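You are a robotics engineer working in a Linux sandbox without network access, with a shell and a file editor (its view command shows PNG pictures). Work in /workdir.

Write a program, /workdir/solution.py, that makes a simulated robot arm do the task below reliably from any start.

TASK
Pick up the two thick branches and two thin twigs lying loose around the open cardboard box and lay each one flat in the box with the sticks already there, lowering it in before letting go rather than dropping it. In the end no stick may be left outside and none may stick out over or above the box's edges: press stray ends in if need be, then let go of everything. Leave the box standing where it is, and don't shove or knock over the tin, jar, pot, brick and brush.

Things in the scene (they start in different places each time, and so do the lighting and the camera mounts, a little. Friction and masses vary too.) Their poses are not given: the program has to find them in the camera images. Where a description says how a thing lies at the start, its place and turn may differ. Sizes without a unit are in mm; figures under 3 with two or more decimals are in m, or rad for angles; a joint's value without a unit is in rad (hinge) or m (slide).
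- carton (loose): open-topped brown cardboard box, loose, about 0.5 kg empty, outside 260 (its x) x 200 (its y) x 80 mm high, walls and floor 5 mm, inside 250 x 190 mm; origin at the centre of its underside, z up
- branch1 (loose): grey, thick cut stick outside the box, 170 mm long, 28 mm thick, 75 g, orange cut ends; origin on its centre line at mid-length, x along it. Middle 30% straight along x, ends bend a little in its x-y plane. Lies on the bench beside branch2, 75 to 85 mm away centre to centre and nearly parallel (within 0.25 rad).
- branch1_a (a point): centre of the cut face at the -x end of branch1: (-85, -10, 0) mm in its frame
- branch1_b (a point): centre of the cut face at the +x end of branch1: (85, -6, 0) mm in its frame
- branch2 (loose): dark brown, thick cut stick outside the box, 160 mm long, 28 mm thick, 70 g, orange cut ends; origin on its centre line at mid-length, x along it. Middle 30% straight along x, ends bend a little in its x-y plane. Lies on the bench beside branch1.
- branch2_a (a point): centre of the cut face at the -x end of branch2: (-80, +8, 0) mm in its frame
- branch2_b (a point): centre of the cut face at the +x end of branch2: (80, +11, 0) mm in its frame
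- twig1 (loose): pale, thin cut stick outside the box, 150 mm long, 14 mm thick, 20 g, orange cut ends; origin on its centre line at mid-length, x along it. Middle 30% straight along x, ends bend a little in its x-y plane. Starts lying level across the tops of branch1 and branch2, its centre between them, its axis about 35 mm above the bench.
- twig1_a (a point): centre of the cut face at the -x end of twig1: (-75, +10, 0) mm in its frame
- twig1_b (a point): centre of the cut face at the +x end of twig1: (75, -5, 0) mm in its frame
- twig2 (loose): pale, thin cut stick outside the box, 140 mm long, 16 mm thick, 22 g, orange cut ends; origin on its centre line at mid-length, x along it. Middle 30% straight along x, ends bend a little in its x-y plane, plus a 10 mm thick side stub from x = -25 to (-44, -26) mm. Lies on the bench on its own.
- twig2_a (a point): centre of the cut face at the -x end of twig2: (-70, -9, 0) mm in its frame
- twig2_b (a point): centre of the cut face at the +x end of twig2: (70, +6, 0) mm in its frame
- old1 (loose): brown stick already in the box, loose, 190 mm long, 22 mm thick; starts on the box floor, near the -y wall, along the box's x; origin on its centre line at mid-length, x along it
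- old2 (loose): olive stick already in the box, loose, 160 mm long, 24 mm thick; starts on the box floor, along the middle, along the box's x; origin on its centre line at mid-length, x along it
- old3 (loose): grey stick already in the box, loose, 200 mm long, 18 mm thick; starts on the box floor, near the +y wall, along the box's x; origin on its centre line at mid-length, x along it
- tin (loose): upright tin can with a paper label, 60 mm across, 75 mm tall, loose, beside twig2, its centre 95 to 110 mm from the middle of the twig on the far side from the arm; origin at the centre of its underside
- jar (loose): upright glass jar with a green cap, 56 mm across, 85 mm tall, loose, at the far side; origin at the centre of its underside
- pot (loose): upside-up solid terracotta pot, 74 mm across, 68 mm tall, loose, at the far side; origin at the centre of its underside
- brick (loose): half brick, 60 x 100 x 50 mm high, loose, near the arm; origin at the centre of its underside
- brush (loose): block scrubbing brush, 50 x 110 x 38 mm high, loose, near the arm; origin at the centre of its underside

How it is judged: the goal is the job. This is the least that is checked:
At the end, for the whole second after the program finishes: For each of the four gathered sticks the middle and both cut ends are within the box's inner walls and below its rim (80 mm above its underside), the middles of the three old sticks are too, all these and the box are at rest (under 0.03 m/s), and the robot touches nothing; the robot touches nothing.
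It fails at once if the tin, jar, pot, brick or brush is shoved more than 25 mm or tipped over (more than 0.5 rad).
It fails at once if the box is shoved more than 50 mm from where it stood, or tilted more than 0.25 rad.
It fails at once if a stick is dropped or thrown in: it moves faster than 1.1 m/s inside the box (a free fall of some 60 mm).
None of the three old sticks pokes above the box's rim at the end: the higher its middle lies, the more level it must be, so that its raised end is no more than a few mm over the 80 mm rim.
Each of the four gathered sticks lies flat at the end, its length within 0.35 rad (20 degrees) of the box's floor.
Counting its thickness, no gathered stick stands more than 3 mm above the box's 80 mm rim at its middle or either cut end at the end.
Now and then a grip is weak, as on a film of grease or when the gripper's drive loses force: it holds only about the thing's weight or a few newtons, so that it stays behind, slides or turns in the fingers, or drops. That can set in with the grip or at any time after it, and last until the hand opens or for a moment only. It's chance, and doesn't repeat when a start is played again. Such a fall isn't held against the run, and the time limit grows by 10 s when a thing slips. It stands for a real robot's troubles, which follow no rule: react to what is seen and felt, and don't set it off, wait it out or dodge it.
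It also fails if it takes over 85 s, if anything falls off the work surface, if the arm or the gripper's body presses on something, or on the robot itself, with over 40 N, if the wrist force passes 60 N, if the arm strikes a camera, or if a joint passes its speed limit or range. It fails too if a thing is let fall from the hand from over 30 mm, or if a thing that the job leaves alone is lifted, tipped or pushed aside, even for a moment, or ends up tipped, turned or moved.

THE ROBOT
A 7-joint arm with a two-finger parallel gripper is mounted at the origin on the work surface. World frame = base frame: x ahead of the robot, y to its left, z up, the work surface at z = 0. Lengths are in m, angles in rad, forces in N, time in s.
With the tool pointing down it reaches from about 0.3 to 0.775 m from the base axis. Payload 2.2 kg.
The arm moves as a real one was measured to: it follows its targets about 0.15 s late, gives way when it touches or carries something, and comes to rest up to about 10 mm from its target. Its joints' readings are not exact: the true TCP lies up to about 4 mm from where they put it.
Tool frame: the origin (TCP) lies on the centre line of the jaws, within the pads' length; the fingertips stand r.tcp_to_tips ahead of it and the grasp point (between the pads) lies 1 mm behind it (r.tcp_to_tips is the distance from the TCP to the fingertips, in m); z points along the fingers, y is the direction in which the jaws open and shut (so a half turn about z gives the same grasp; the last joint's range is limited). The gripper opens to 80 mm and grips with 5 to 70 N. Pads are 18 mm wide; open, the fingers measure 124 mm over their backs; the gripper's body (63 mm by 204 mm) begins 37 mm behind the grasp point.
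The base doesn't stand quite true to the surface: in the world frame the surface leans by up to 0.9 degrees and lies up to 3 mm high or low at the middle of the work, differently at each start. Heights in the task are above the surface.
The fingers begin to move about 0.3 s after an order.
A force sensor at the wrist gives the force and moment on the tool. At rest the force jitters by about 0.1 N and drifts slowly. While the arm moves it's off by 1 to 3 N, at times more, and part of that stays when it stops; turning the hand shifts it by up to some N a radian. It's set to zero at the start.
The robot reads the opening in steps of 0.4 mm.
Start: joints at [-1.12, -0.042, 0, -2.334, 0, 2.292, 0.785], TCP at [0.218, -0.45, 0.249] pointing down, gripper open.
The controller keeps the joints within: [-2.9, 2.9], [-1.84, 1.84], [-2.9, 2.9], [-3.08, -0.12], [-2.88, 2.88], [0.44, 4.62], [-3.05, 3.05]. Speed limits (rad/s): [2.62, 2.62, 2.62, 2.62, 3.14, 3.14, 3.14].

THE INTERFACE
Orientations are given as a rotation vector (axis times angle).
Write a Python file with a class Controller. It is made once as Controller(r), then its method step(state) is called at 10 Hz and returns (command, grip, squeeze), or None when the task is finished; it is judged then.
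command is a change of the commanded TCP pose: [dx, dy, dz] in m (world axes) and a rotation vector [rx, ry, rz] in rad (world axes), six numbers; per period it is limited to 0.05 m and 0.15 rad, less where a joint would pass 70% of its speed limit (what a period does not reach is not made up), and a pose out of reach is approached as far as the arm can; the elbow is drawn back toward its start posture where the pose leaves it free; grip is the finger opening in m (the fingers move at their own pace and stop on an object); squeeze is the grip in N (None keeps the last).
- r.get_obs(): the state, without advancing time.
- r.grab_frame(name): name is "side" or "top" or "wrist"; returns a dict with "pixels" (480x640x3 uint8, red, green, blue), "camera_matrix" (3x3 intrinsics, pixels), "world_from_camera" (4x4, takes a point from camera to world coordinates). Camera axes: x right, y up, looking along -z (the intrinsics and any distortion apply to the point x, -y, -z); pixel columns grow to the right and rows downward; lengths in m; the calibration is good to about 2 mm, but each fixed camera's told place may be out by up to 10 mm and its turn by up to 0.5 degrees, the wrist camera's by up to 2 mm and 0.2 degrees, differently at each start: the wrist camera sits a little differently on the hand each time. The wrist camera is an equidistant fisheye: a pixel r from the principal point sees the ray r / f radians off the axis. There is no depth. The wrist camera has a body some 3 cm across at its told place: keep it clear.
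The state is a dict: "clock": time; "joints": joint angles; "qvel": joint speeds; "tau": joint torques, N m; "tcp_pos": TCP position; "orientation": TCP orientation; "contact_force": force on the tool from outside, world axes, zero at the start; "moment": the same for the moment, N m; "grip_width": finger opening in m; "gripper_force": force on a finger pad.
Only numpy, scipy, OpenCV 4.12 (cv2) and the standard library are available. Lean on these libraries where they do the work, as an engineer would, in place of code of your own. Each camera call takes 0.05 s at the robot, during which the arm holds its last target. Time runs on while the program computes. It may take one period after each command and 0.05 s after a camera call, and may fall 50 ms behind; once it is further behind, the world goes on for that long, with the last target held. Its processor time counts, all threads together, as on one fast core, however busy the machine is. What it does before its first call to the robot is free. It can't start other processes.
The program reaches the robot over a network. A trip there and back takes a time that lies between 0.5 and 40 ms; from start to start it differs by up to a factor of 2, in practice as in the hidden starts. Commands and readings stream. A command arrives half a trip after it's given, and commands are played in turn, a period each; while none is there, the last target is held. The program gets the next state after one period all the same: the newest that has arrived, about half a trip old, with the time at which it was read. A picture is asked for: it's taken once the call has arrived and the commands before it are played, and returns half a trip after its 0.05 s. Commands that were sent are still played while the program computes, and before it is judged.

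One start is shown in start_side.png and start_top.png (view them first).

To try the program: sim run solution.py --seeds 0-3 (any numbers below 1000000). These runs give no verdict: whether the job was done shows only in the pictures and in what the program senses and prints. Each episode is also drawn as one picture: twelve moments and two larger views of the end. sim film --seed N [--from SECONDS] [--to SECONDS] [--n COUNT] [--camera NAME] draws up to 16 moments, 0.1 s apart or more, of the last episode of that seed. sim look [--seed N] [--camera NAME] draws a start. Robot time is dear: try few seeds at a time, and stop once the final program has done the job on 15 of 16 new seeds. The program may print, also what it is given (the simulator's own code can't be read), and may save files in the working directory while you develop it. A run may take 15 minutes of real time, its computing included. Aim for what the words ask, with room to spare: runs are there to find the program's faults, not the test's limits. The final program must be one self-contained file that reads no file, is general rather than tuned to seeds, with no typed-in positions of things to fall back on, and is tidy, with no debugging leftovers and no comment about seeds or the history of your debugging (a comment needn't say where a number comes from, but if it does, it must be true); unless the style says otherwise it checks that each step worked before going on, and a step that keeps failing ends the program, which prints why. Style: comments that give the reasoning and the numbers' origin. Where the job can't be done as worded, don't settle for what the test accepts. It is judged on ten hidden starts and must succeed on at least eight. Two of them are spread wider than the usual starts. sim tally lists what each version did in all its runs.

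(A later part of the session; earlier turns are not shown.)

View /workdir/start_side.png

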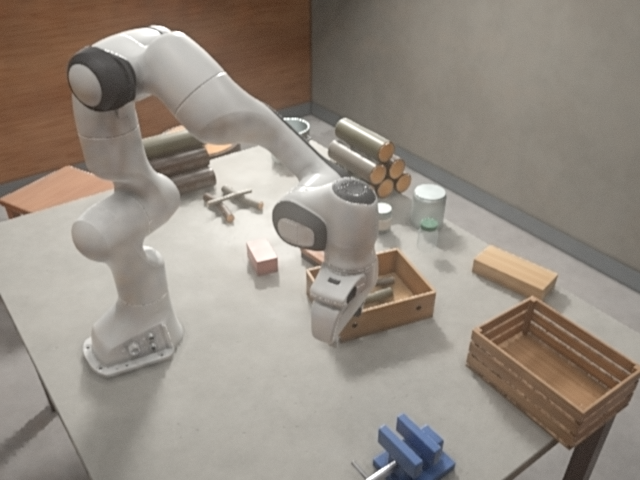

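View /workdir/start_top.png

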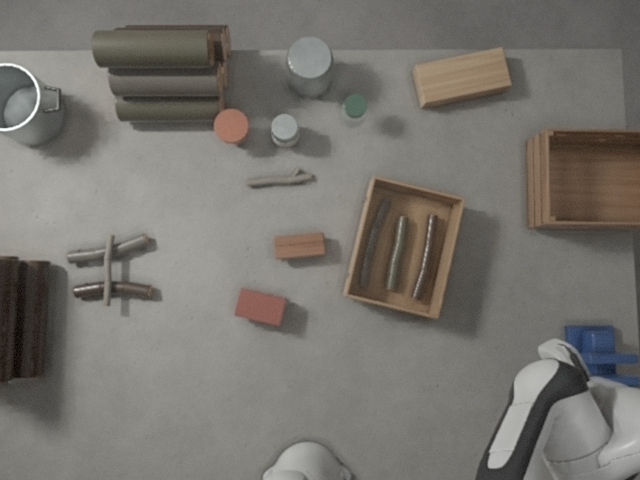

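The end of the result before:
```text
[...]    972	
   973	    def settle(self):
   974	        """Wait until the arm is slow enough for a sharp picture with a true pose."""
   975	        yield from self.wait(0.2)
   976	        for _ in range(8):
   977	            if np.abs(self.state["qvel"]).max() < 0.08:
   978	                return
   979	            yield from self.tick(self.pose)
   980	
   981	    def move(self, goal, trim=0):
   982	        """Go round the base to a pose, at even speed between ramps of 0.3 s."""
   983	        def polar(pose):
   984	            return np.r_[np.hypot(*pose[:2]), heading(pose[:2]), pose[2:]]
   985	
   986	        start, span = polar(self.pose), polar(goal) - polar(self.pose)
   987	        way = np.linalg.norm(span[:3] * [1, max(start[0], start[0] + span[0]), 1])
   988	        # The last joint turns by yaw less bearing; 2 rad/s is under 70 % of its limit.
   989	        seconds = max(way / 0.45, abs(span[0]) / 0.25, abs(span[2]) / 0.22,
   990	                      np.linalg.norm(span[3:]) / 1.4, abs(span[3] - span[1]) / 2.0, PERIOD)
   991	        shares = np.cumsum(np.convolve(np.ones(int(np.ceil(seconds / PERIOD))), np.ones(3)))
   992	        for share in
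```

```bash
cd /workdir && cat -n solution.py | sed -n '988,$p'
```

```bash
cd /workdir && for f in dev/replay.py dev/lib.py dev/rec.py dev/ed.py dev/mk.py dev/show.py dev/ends.py; do echo "## $f"; cat $f; done; ls data/run_*.pkl; sim tally
```

```text
   988	        # The last joint turns by yaw less bearing; 2 rad/s is under 70 % of its limit.
   989	        seconds = max(way / 0.45, abs(span[0]) / 0.25, abs(span[2]) / 0.22,
   990	                      np.linalg.norm(span[3:]) / 1.4, abs(span[3] - span[1]) / 2.0, PERIOD)
   991	        shares = np.cumsum(np.convolve(np.ones(int(np.ceil(seconds / PERIOD))), np.ones(3)))
   992	        for share in shares / shares[-1]:
   993	            r, bearing, *rest = start + share * span
   994	            self.trim = trim + 0.6 * (self.trim - trim)
   995	            yield from self.tick(np.r_[r * np.cos(bearing), r * np.sin(bearing), rest])
   996	
   997	    def rise(self, z):
   998	        """Go straight up, gently at first. Joint friction reverses, so the trim does too."""
   999	        reverse, speed = -self.trim, 0.0
  1000	        for i in itertools.count():
  1001	            if self.pose[2] >= z:
  1002	                return
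  1003	            if i < 3:
  1004	                self.trim = self.trim + 2 * reverse / 3
  1005	            speed = min(speed + 0.04, 0.2, 0.05 + 6 * (z - self.pose[2]))
  1006	            yield from self.tick(self.at_height(min(z, self.pose[2] + speed * PERIOD)), i >= 3)
  1007	
  1008	    def lower(self, above, z, slow_from):
  1009	        """Go to the pose `above`, then straight down to z, creeping below `slow_from`.
  1010	
  1011	        Returns whether it met something; if so the hand is left just touching it.
  1012	        """
  1013	        # Going down, joint friction holds the hand some 7 mm inward and 3 mm high (measured).
  1014	        yield from self.move(above, np.r_[0.007 * unit(above[:2]), -0.003, 0, 0, 0])
  1015	        yield from self.wait(0.2)
  1016	        rest, speed, arrived, patience = self.force(), 0.0, 0, 15
  1017	        while arrived < 3:
  1018	            height, push = self.state["tcp_pos"][2], self.force() - rest
  1019	            if (push[2] > (TOUCH if height < slow_from + 0.004 else BUMP)
  1020	                    or np.linalg.norm(push) > 1.5 * BUMP):
  1021	                yield from self.tick(self.at_height(height + 0.002))
  1022	                return True
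  1023	            rest += 0.1 * np.clip(push, -2, 2)      # follow the sensor's drift in motion
  1024	            speed = min(speed + 0.04, 0.13, max(0.028, 4 * (self.pose[2] - slow_from)))
  1025	            if patience and np.linalg.norm(self.error(self.pose)[:2]) > 0.004:
  1026	                speed, patience = 0.2 * speed, patience - 1     # let the trim catch up
  1027	            arrived += self.pose[2] <= z
  1028	            yield from self.tick(self.at_height(max(z, self.pose[2] - speed * PERIOD)), not arrived)
  1029	        return False
  1030	
  1031	    def slide(self, goal):
  1032	        """Go straight to a pose at 50 mm/s, stopping at any force that a loose stick can't explain."""
  1033	        rest, start = self.force(), self.pose
  1034	        steps = int(np.ceil(np.linalg.norm(goal[:3] - start[:3]) / 0.005))
  1035	        for share in np.minimum(1, np.arange(1, steps + 4) / steps):
  1036	            if np.linalg.norm(self.force() - rest) > BUMP:
  1037	                return
  1038	            yield from self.tick(start + share * (goal - start))
  1039	
  1040	    def set_jaws(self, opening):
  1041	        """Order an opening and wait until the fingers have moved and stopped."""
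  1042	        self.opening = opening
  1043	        yield from self.wait(0.4)
  1044	        for _ in range(20):
  1045	            before = self.state["grip_width"]
  1046	            yield from self.wait(PERIOD)
  1047	            if abs(self.state["grip_width"] - before) < 0.0005:
  1048	                return
  1049	
  1050	
  1051	# ---------------------------------------------------------------- the job
  1052	
  1053	class Controller:
  1054	    def __init__(self, r):
  1055	        self.r = r
  1056	        self.arm = self.scene = self.box = self.mount = None
  1057	        self.box_measured = False
  1058	        self.support = (-0.08, 0.08)    # the middle old stick's span: its length, until measured
  1059	        self.levels = []        # points on the bench, as the arm's readings put them
  1060	        self.sticks = {}        # kind -> last measured pose, for those whose place is known
  1061	        self.sites = []         # places the top camera suggests, not yet looked at
  1062	        self.lost_at = {}       # kind -> where track of the stick was lost
  1063	        self.failed = {}        # kind -> why it was abandoned
  1064	        self.job = self.run()
  1065	
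  1066	    def step(self, state):
  1067	        if self.arm is None:
  1068	            self.arm = Arm(state)
  1069	        self.arm.state = state
  1070	        try:
  1071	            return next(self.job, None)
  1072	        except GiveUp as reason:
  1073	            self.say(f"giving up: {reason}")
  1074	            return None
  1075	
  1076	    def say(self, text):
  1077	        print(f"{self.arm.state['clock']:5.1f} s  {text}")
  1078	
  1079	    def run(self):
  1080	        # While the arm is still, note where the hand is as seen from its camera.
  1081	        camera = np.array(self.r.grab_frame("wrist")["world_from_camera"])
  1082	        pos, R = self.arm.measured()
  1083	        self.mount = np.linalg.inv(camera) @ np.block([[R, pos[:, None]], [0, 0, 0, 1]])
  1084	        self.scene = Scene(View(self.r.grab_frame("top")))
  1085	        self.box, self.sites = self.scene.box, self.scene.sites
  1086	        tries = dict.fromkeys(KINDS, 0)
  1087	        while left := [k for k in KINDS if not self.is_done(k) and k not in self.failed]:
  1088	            kind = next(iter(self.lost_at), None) or self.next_kind(left)
  1089	            if kind is None:
  1090	                yield from self.explore([k for k in left if k not in self.sticks])
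  1091	                continue
  1092	            try:
  1093	                if kind in self.lost_at:
  1094	                    yield from self.recover(kind, self.lost_at.pop(kind))
  1095	                    continue
  1096	                tries[kind] += 1
  1097	                if tries[kind] > TRIES:
  1098	                    raise Abandon(f"it isn't in the box after {TRIES} tries")
  1099	                yield from self.place((yield from self.pick(kind)))
  1100	            except Retry as reason:
  1101	                self.say(f"{kind.name}: {reason}")
  1102	                self.lose(kind, self.arm.measured()[0])
  1103	            except Abandon as reason:
  1104	                self.say(f"{kind.name}: {reason}")
  1105	                self.failed[kind] = f"{kind.name}: {reason}"
  1106	        if self.failed:
  1107	            raise GiveUp("; ".join(self.failed.values()))
  1108	        self.say("all four sticks lie flat in the box")
  1109	
  1110	    def lose(self, kind, where):
  1111	        self.sticks.pop(kind, None)
  1112	        self.lost_at[kind] = where[:2]
  1113	        self.arm.holding, self.arm.squeeze = None, SQUEEZE
  1114	
  1115	    def is_done(self, kind):
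  1116	        return kind in self.sticks and self.box.holds(self.sticks[kind])
  1117	
  1118	    def others(self, kind):
  1119	        return [stick for k, stick in self.sticks.items() if k is not kind]
  1120	
  1121	    def next_kind(self, left):
  1122	        """Twigs first: the hand goes deepest for them, and its body would meet laid branches."""
  1123	        free = [k for k in left if k in self.sticks and not any(
  1124	            self.sticks[k].lies_under(s) for s in self.others(k) if s.kind in left)]
  1125	        if all(k in self.sticks for k in left):
  1126	            return (free or left)[0]
  1127	        return next((k for k in free if not k.thick), None)
  1128	
  1129	    def bench_z(self, xy):
  1130	        if not self.levels:
  1131	            return 0.0
  1132	        levels = np.array(self.levels)
  1133	        return np.average(levels[:, 2], 0, 1 / (np.sum((levels[:, :2] - xy) ** 2, -1) + 0.05 ** 2))
  1134	
  1135	    # ------------------------------------------------------------ looking
  1136	
  1137	    def look(self):
  1138	        frame = self.r.grab_frame("wrist")
  1139	        hand = np.array(frame["world_from_camera"]) @ self.mount
  1140	        return View(frame, (hand[:3, 3], hand[:3, :3], self.arm.state["grip_width"]))
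  1141	
  1142	    def hover(self, xy, z, yaw, either_way=True):
  1143	        """Bring the upright hand over a point, with the heading `yaw` or the opposite one."""
  1144	        reach = np.linalg.norm(xy)
  1145	        xy = xy * np.clip(reach, REACH[0] + 0.02, REACH[1] - 0.02) / reach
  1146	        yaws = wrist_yaw(yaw + np.array([0, np.pi]), xy, 2.88)
  1147	        if either_way or np.isnan(yaws[0]):
  1148	            yaws = yaws[np.argsort(abs(yaws - self.arm.pose[3]))]
  1149	        yield from self.arm.rise(CLOSE_HEIGHT)
  1150	        yield from self.arm.move(np.r_[xy, z, yaws[0], 0, 0])
  1151	        yield from self.arm.settle()
  1152	
  1153	    def stereo(self, xy, z, yaw):
  1154	        """Two views 70 mm apart across the heading `yaw`, which give depth to about 2 mm."""
  1155	        step = 0.035 * rot_z(yaw)[:2, 1]
  1156	        step *= np.copysign(1, step @ (self.arm.pose[:2] - xy))
  1157	        views = []
  1158	        for eye in (xy + step, xy - step):
  1159	            yield from self.hover(eye, z, yaw)
  1160	            views.append(self.look())
  1161	        return views
  1162	
  1163	    def measure_box(self, view):
  1164	        box, score = fit_box(view, self.box)
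  1165	        if score > 0.45:
  1166	            self.box, self.box_measured = box, True
  1167	        return score > 0.45
  1168	
  1169	    def explore(self, kinds):
  1170	        """Look at one more of the top camera's sites for sticks not yet seen."""
  1171	        known = list(self.sticks.values())
  1172	        if not self.sites:
  1173	            raise GiveUp("can't find " + ", ".join(kind.name for kind in kinds))
  1174	        xy = self.sites.pop(0)
  1175	        yield from self.hover(xy, LOOK_HEIGHT, self.arm.pose[3])
  1176	
  1177	        def plausible(stick):   # not seen too far aside to trust, nor one of the old sticks
  1178	            return np.linalg.norm(stick.pos[:2] - xy) < 0.13 and self.box.outside(stick.pos) > 0.02
  1179	
  1180	        for stick in find_sticks([self.look()], np.r_[xy, self.bench_z(xy)], kinds, known, False,
  1181	                                 None, plausible):
  1182	            self.sticks[stick.kind] = stick
  1183	            self.scene.register(stick)
  1184	            self.sites.sort(key=lambda p: stick.plan_gap(p + self.scene.offset(p)) < 0.035)
  1185	            if not stick.kind.thick:    # the twigs' ends are the sharpest, so their depth is best
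  1186	                height = PILE_TWIG_HEIGHT if stick.kind is TWIG1 else stick.kind.radius
  1187	                self.levels.append(stick.pos - [0, 0, height])
  1188	
  1189	    def recover(self, kind, xy):
  1190	        """Find a stick again: where it was lost, else in the box, else by the top camera."""
  1191	        yield from self.arm.rise(SEARCH_HEIGHT - 0.03)
  1192	        self.arm.opening = OPEN
  1193	        if (yield from self.search(kind, xy)):
  1194	            return
  1195	        if self.box.outside(xy) < 0.1 and np.linalg.norm(xy - self.box.pos[:2]) > 0.06:
  1196	            if (yield from self.search(kind, self.box.pos[:2])):
  1197	                return
  1198	        # Swing the arm to the far side, out of the top camera's way.
  1199	        bearing = -np.copysign(1.0, xy[1])
  1200	        yield from self.hover(0.4 * rot_z(bearing)[:2, 0], SEARCH_HEIGHT, self.arm.pose[3])
  1201	        sites = [p + self.scene.offset(p) for p in self.scene.stick_sites(View(self.r.grab_frame("top")))]
  1202	        sites = [p for p in sites if all(s.plan_gap(p) > 0.035 for s in self.others(kind))]
  1203	        for place in sorted(sites[:4], key=lambda p: np.linalg.norm(p - xy))[:2]:
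  1204	            if (yield from self.search(kind, place)):
  1205	                return
  1206	        raise Abandon("can't find it again; it may lie hidden among the sticks in the box")
  1207	
  1208	    def search(self, kind, xy):
  1209	        views = yield from self.stereo(xy, SEARCH_HEIGHT, self.arm.pose[3])
  1210	        self.update_sticks(views)
  1211	        # A stick of the same build that hasn't been found yet must not pass for this one.
  1212	        kinds = [k for k in KINDS if k.thick == kind.thick and k not in self.sticks]
  1213	        for stick in find_sticks(views, np.r_[xy, self.bench_z(xy)], kinds, self.others(kind), True,
  1214	                                 None, lambda s: not self.box.could_be_old(s)):
  1215	            if stick.kind is kind:
  1216	                self.sticks[kind] = stick
  1217	        return kind in self.sticks
  1218	
  1219	    def update_sticks(self, views, unsure=()):
  1220	        """Follow the known sticks in view, which a laid or falling one may have nudged."""
  1221	        unsure = list(unsure)
  1222	        for stick in list(self.sticks.values()):
  1223	            if np.linalg.norm(stick.pos[:2] - views[0].hand[0][:2]) < 0.16:
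  1224	                fit = refit_stick(views, stick, 0.6 * FALLEN)
  1225	                del self.sticks[stick.kind]
  1226	                if fit.score > 0.7 and not any(fit.same_as(s, views[0].eye) for s in self.sticks.values()):
  1227	                    self.sticks[stick.kind] = fit
  1228	                else:
  1229	                    unsure.append(stick)
  1230	        for stick in unsure:
  1231	            found = find_sticks(views, stick.pos - [0, 0, 0.025], [stick.kind],
  1232	                                self.others(stick.kind), True, stick)
  1233	            if not found:
  1234	                self.say(f"{stick.kind.name} can't be made out; taking it to lie where it was")
  1235	            self.sticks[stick.kind] = found[0] if found else stick
  1236	
  1237	    # ------------------------------------------------------------ picking and placing
  1238	
  1239	    def choose_grasp(self, stick):
  1240	        """A grasp on the stick; if there is none, push the stick free and start the try anew."""
  1241	        arm, box, bench_z = self.arm, self.box, self.bench_z(stick.pos[:2])
  1242	        if not self.box_measured:
  1243	            box = Box(box.pos + np.r_[self.scene.offset(box.pos[:2]), 0], box.yaw)
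  1244	        situation = (stick, self.scene, box, self.others(stick.kind), arm.pose[3], bench_z)
  1245	        if grasp := plan_grasp(*situation):
  1246	            return grasp
  1247	        push = plan_push(*situation) if stick.pos[2] < bench_z + 0.025 else None
  1248	        if push is None:
  1249	            raise Abandon("there is no room for the hand around it")
  1250	        first, last = push
  1251	        arm.opening = 0.0
  1252	        yield from self.hover(first[:2], CLOSE_HEIGHT, first[3], False)
  1253	        yield from arm.lower(np.r_[first[:2], CLOSE_HEIGHT, first[3:]], first[2], first[2] + 0.008)
  1254	        if arm.measured()[0][2] < first[2] + 0.008:
  1255	            yield from arm.slide(np.r_[last[:2], arm.pose[2:]])
  1256	        raise Retry("there was no room to grasp it, so it was pushed aside")
  1257	
  1258	    def pick(self, kind):
  1259	        """Grasp and lift a stick; returns its pose in the tool frame."""
  1260	        arm, stick = self.arm, self.sticks[kind]
  1261	        grasp = yield from self.choose_grasp(stick)
  1262	        clear = max(CLOSE_HEIGHT, stick.spine()[:, 2].max() + 0.085)
  1263	        arm.opening = OPEN
  1264	        yield from self.hover(grasp.pose[:2], clear, grasp.pose[3], False)
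  1265	        stick = refit_stick([self.look()], stick, LYING)
  1266	        if stick.score < GOOD_FIT:
  1267	            raise Retry("it isn't where it was seen")
  1268	        grasp = yield from self.choose_grasp(stick)
  1269	        arm.opening, z = grasp.opening, grasp.pose[2]
  1270	        met = yield from arm.lower(np.r_[grasp.pose[:2], clear - 0.01, grasp.pose[3:]], z, z + 0.008)
  1271	        if met and arm.measured()[0][2] > z + 0.008:
  1272	            raise Retry("the hand met something on the way down")
  1273	        yield from arm.set_jaws(0.0)
  1274	        if arm.state["grip_width"] > kind.radius and arm.state["gripper_force"] < SQUEEZE / 2:
  1275	            self.say(f"{kind.name}: the grip is weak, gripping again")
  1276	            yield from arm.set_jaws(arm.state["grip_width"] + 0.008)
  1277	            yield from arm.set_jaws(0.0)
  1278	        if abs(arm.state["grip_width"] - 2 * kind.radius) > 0.007:
  1279	            yield from arm.set_jaws(grasp.opening)
  1280	            raise Retry("the jaws didn't shut squarely on it")
  1281	        del self.sticks[kind]
  1282	        arm.holding = kind
  1283	        yield from arm.rise(CARRY_HEIGHT)
  1284	        return grasp.held
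  1285	
  1286	    def choose_place(self, held):
  1287	        pose = plan_place(held, self.box, self.support, self.others(held.kind), self.arm.pose[3])
  1288	        if pose is None:
  1289	            raise GiveUp(f"there is no room in the box for {held.kind.name}")
  1290	        return pose
  1291	
  1292	    def place(self, held):
  1293	        """Carry the held stick over the box, lower it until it rests, let go and check it."""
  1294	        arm, kind = self.arm, held.kind
  1295	        # Arrive crosswise, facing the way that the placing is likely to need.
  1296	        yaw = self.choose_place(held)[3]
  1297	        yaw += wrap(self.box.yaw + np.pi / 2 - yaw, np.pi)
  1298	        for attempt in range(3):
  1299	            yield from arm.rise(CARRY_HEIGHT)
  1300	            yield from self.hover(self.box.pos[:2], self.box.pos[2] + LOOK_HEIGHT + 0.015 * attempt,
  1301	                                  yaw, False)
  1302	            view = self.look()
  1303	            if not self.measure_box(view):
  1304	                continue
  1305	            fit = fit_held(view, held)
  1306	            if fit.score > 0.45:        # lower than GOOD_FIT, as little of it may be in view
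  1307	                held = fit
  1308	            pose = self.choose_place(held)
  1309	            # The hand passes over the rim with the stick's lowest point at least 20 mm above it.
  1310	            sag = (held.spine() @ tool_axes(pose)[2]).min() - kind.radius
  1311	            above = np.r_[pose[:2], self.box.pos[2] + max(CLOSE_HEIGHT, BOX_RIM + 0.02 - sag), pose[3:]]
  1312	            if held.slope() > 0.35:
  1313	                self.say(f"{kind.name} has turned in the fingers")
  1314	                arm.squeeze = LIGHT_SQUEEZE
  1315	            met = yield from arm.lower(above, pose[2] - 0.007, pose[2] + 0.005)
  1316	            if not met or arm.measured()[0][2] < pose[2] + 0.015:
  1317	                break
  1318	            self.say(f"{kind.name} met something on the way into the box")
  1319	            arm.squeeze = SQUEEZE
  1320	        else:
  1321	            raise GiveUp(f"can't lower {kind.name} into the box")
  1322	        laid = held.out_of_frame(*arm.measured())
  1323	        arm.holding = None
  1324	        yield from arm.set_jaws(arm.state["grip_width"] + 0.012)
  1325	        yield from arm.rise(self.box.pos[2] + 0.11)
  1326	        arm.opening, arm.squeeze = OPEN, SQUEEZE
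  1327	        yield from self.inspect_box(laid)
  1328	
  1329	    def inspect_box(self, laid):
  1330	        """Measure where the stick just laid and its neighbours have come to rest."""
  1331	        views = yield from self.stereo(self.box.pos[:2], self.box.pos[2] + LOOK_HEIGHT,
  1332	                                       self.box.yaw + np.pi / 2)
  1333	        if not any(self.is_done(kind) for kind in KINDS):
  1334	            self.support = middle_span(views[0], self.box)
  1335	        self.update_sticks(views, [laid])
  1336	        # Whatever the fits say, nothing may lie across the rim.
  1337	        crossings = [rim_crossing(view, self.box) for view in views]
  1338	        if all(point is not None for point in crossings):
  1339	            stray = min(self.sticks.values(), key=lambda s: s.plan_gap(crossings[0]))
  1340	            if self.box.holds(stray):
  1341	                self.say(f"something lies across the rim near {stray.kind.name}")
  1342	                self.lose(stray.kind, crossings[0])
```

```text
## dev/replay.py
from lib import *
names=sys.argv[1].split(',')
for k in sys.argv[2:]:
    R=load(k); box=None
    for name,a,o,t in R['calls']:
        if name=='fit_box': box=de(R,o)[0]
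        if name not in names: continue
        a=de(R,a); a=a[:6]; o=de(R,o); t0=time.process_time(); n=getattr(S,name)(*a); dt=time.process_time()-t0
        f=lambda o:' ; '.join(short(x) for x in (o if isinstance(o,list) else [o])) if name!='fit_box' else '%s %.3f %.2f'%(o[0].pos,o[0].yaw,o[1])
        ex=''
        if name=='find_sticks' and a[4]:
            ex=str([rim_crossing(v,box) for v in a[0]])+' min rim tint '+str([round(float(np.nanmin(v.read(np.where(v.hidden,np.nan,v.tint),np.array([rim_points(box,i,60)[0] for i in (-0.002,0.001,0.004,0.007)])).max(0))),2) for v in a[0]])
        print(k,'%.1f'%t,name,'%.2fs'%dt,f(n),' WAS ',' '.join('%s %.2f'%(x.pos,x.score) for x in (o if isinstance(o,list) else [o])) if name!='fit_box' else '',ex)
## dev/lib.py
import pickle,glob,cv2,numpy as np,time,sys
sys.path.insert(0,'/workdir')
import solution as S
from solution import *
np.set_printoptions(precision=3,suppress=True,linewidth=200)
KN={k.name:k for k in KINDS}
col={TWIG1:(0,255,255),TWIG2:(255,0,255),BRANCH1:(255,100,0),BRANCH2:(0,0,255)}
def load(k): return pickle.load(open('/workdir/data/run_%s.pkl'%k,'rb'))
def de(R,o):
    if isinstance(o,tuple) and o and isinstance(o[0],str):
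        if o[0]=='view':
            v=View(*R['frames'][o[1]][:2]); v.im=R['frames'][o[1]][0]['pixels'][...,::-1].copy(); return v
        if o[0]=='stick': return Stick(KN[o[1]],*o[2:])
        if o[0]=='kind': return KN[o[1]]
        if o[0]=='box': return Box(o[1],o[2])
        if o[0]=='scene':
            s=Scene(View(R['frames'][0][0])); s.offsets=o[1]; return s
        return o
    if isinstance(o,list): return [de(R,x) for x in o]
    return o
def short(o): return '%s %s sl%.2f hd%.2f up%.2f sc%.2f' % (o.kind.name, o.pos, o.slope(), heading(o.direction()), o.R[2,2], o.score)
def dots(v,P,c):
    for p in v.project(P): cv2.circle(v.im,tuple(np.int32(np.round(p))),1,c,-1)
def draw(v,s): dots(v,silhouette(s.kind,s.pos,s.R,v.eye,24)[0],col[s.kind])
def drawbox(v,b):
    t=np.linspace(-1,1,20); P=np.vstack([combinations([-1,1],t),combinations(t,[-1,1])])
    dots(v,carry_points(np.c_[P*BOX_HALF,[.08]*80],b.pos,rot_z(b.yaw)),(0,255,0))
def mosaic(ims,n=3,name='pics/c.png',f=1):
    ims=ims+[ims[0]*0]*(-len(ims)%n)
    cv2.imwrite('/workdir/'+name,cv2.resize(np.vstack([np.hstack(ims[i:i+n]) for i in range(0,len(ims),n)]),None,fx=f,fy=f,interpolation=cv2.INTER_AREA))
## dev/rec.py


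# ======== development recorder ========
import pickle, time, traceback
np.set_printoptions(precision=3, suppress=True, linewidth=200)
REC = dict(frames=[], calls=[], log=[], said=[])
_View = View
class View(_View):
    def __init__(s, frame, hand=None):
        _View.__init__(s, frame, hand); s.n = len(REC['frames']); REC['frames'].append((frame, hand, CLOCK[0]))
CLOCK = [0]
def _ser(o):
    if callable(o): return None
    if isinstance(o, _View): return ('view', o.n)
    if isinstance(o, Stick): return ('stick', o.kind.name, o.pos, o.R, o.score)
    if isinstance(o, Kind): return ('kind', o.name)
    if isinstance(o, Box): return ('box', o.pos, o.yaw)
    if isinstance(o, Grasp): return ('grasp', o.pose, o.opening, _ser(o.held))
    if isinstance(o, Scene): return ('scene', list(o.offsets))
    if isinstance(o, (list, tuple)): return [_ser(x) for x in o]
    return o
def _short(o):
    if isinstance(o, Stick): return '%s %s sl%.2f hd%.2f up%.2f sc%.2f' % (o.kind.name, o.pos, o.slope(), heading(o.direction()), o.R[2,2], o.score)
    if isinstance(o, Grasp): return 'pose %s open %.3f held %s' % (o.pose, o.opening, _short(o.held))
    if isinstance(o, (list, tuple)): return ' ; '.join(_short(x) for x in o)
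    return str(o)
def _wrapf(name):
    f = globals()[name]
    def g(*a):
        t = time.process_time(); o = f(*a)
        REC['calls'].append((name, _ser(a), _ser(o), CLOCK[0]))
        REC['said'].append('%5.1f %s[%.2fs] %s' % (CLOCK[0], name, time.process_time() - t, _short(o)))
        return o
    globals()[name] = g
for _n in ('find_sticks', 'refit_stick', 'fit_box', 'plan_grasp', 'plan_place', 'fit_held', 'plan_push', 'middle_span'):
    if _n in globals(): _wrapf(_n)
_C = Controller
class Controller(_C):
    def say(s, t): REC['said'].append('%5.1f *** %s' % (CLOCK[0], t)); _C.say(s, t)
    def step(s, st):
        CLOCK[0] = st['clock']
        try: o = s.inner(st)
        except Exception: traceback.print_exc(); print(traceback.format_exc()); o = None
        REC['log'].append((st, s.arm.pose, s.arm.trim.copy(), s.arm.opening))
        if o is None or st['clock'] > 83 and len(REC['log']) % 20 == 0:
            if o is None: View(s.r.grab_frame('side'))
            k = int(abs(REC['frames'][0][0]['world_from_camera'][0, 3]) * 1e7) % 100000
            pickle.dump(REC, open('/workdir/data/run_%05d.pkl' % k, 'wb')); open('/workdir/data/run_%05d.txt' % k, 'w').write('\n'.join(REC['said']) + '\n')
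            if o is None: print('rec %05d' % k)
        return o
    def inner(s, st): return _C.step(s, st)
## dev/ed.py
class Ed:
    def __init__(s): s.s=open('/workdir/solution.py').read()
    def rep(s,a,b):
        assert a in s.s,a
        s.s=s.s.replace(a,b)
    def between(s,a,b,new):
        i=s.s.index(a); j=s.s.index(b,i) if b else len(s.s)
        s.s=s.s[:i]+new+s.s[j:]
    def save(s): open('/workdir/solution.py','w').write(s.s)
## dev/mk.py
# builds dev/run.py = solution.py + recording wrappers
import sys
open('/workdir/dev/run.py','w').write(open('/workdir/solution.py').read()+open('/workdir/dev/rec.py').read()+(open(sys.argv[1]).read() if len(sys.argv)>1 else ''))
## dev/show.py
from lib import *
R=load(sys.argv[1]); t0,t1=(float(x) for x in sys.argv[2:4]) if len(sys.argv)>2 else (0,999)
views={}
for name,a,o,t in R['calls']:
    if not (t0<=t<=t1) or name.startswith(('plan','middle')): continue
    ref=a[0][0] if isinstance(a[0],list) else a[0]
    v=views.setdefault(ref[1],de(R,ref)); o=de(R,o)
    cv2.putText(v.im,'%.1f'%t,(5,470),0,0.8,(0,255,255),2)
    if name=='fit_box': drawbox(v,o[0])
    elif name=='fit_held': draw(v,o.out_of_frame(*v.hand[:2]))
    else:
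        for s in (o if isinstance(o,list) else [o]): draw(v,s)
ims=[v.im for v in views.values()]
mosaic(ims,3 if len(ims)<=12 else 4,f=1 if len(ims)<=12 else .75)
## dev/ends.py
# final box view (with fits) + final top view per recorded run
from lib import *
ims=[]
for k in sys.argv[1:]:
    R=load(k); last=[c for c in R['calls'] if isinstance(c[1][0],list)]
    t=last[-1][3]; v=de(R,last[-1][1][0][0])
    for name,a,o,tt in last:
        if tt==t:
            o=de(R,o)
            for s in (o if isinstance(o,list) else [o]): draw(v,s)
    cv2.putText(v.im,k,(5,470),0,0.8,(0,255,255),2)
    ims.append(v.im)
    if len(sys.argv)<=5: ims.append(cv2.applyColorMap(np.uint8(np.clip(np.nan_to_num(v.layers[...,0])*200+40,0,255)),cv2.COLORMAP_TURBO))
mosaic(ims,4,f=.75)
data/run_12470.pkl
data/run_18134.pkl
data/run_26915.pkl
data/run_33027.pkl
data/run_35882.pkl
data/run_38185.pkl
data/run_46975.pkl
data/run_52184.pkl
version 1, dev/probe0.py: 95 runs, on seeds 0-71; peak wrist force 0 N, highest fall 0 mm, largest shift of a thing to be left alone 0 mm
version 2, dev/probe1.py: 3 runs, on seeds 11-12,14; peak wrist force 1 N, highest fall 0 mm, largest shift of a thing to be left alone 0 mm
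version 3, dev/run.py: 2 runs, on seeds 0-1; peak wrist force 12 N, highest fall 3 mm, largest shift of a thing to be left alone 0 mm
version 4, dev/run.py: 4 runs, on seeds 2-5; peak wrist force 7 N, highest fall 4 mm, largest shift of a thing to be left alone 0 mm
version 5, dev/run.py: 8 runs, on seeds 6-13; peak wrist force 9 N, highest fall 11 mm, largest shift of a thing to be left alone 0 mm
version 6, dev/run.py: 8 runs, on seeds 8,10-12,22,29,45,52; peak wrist force 13 N, highest fall 6 mm, largest shift of a thing to be left alone 0 mm
The program as it stands hasn't run.
```

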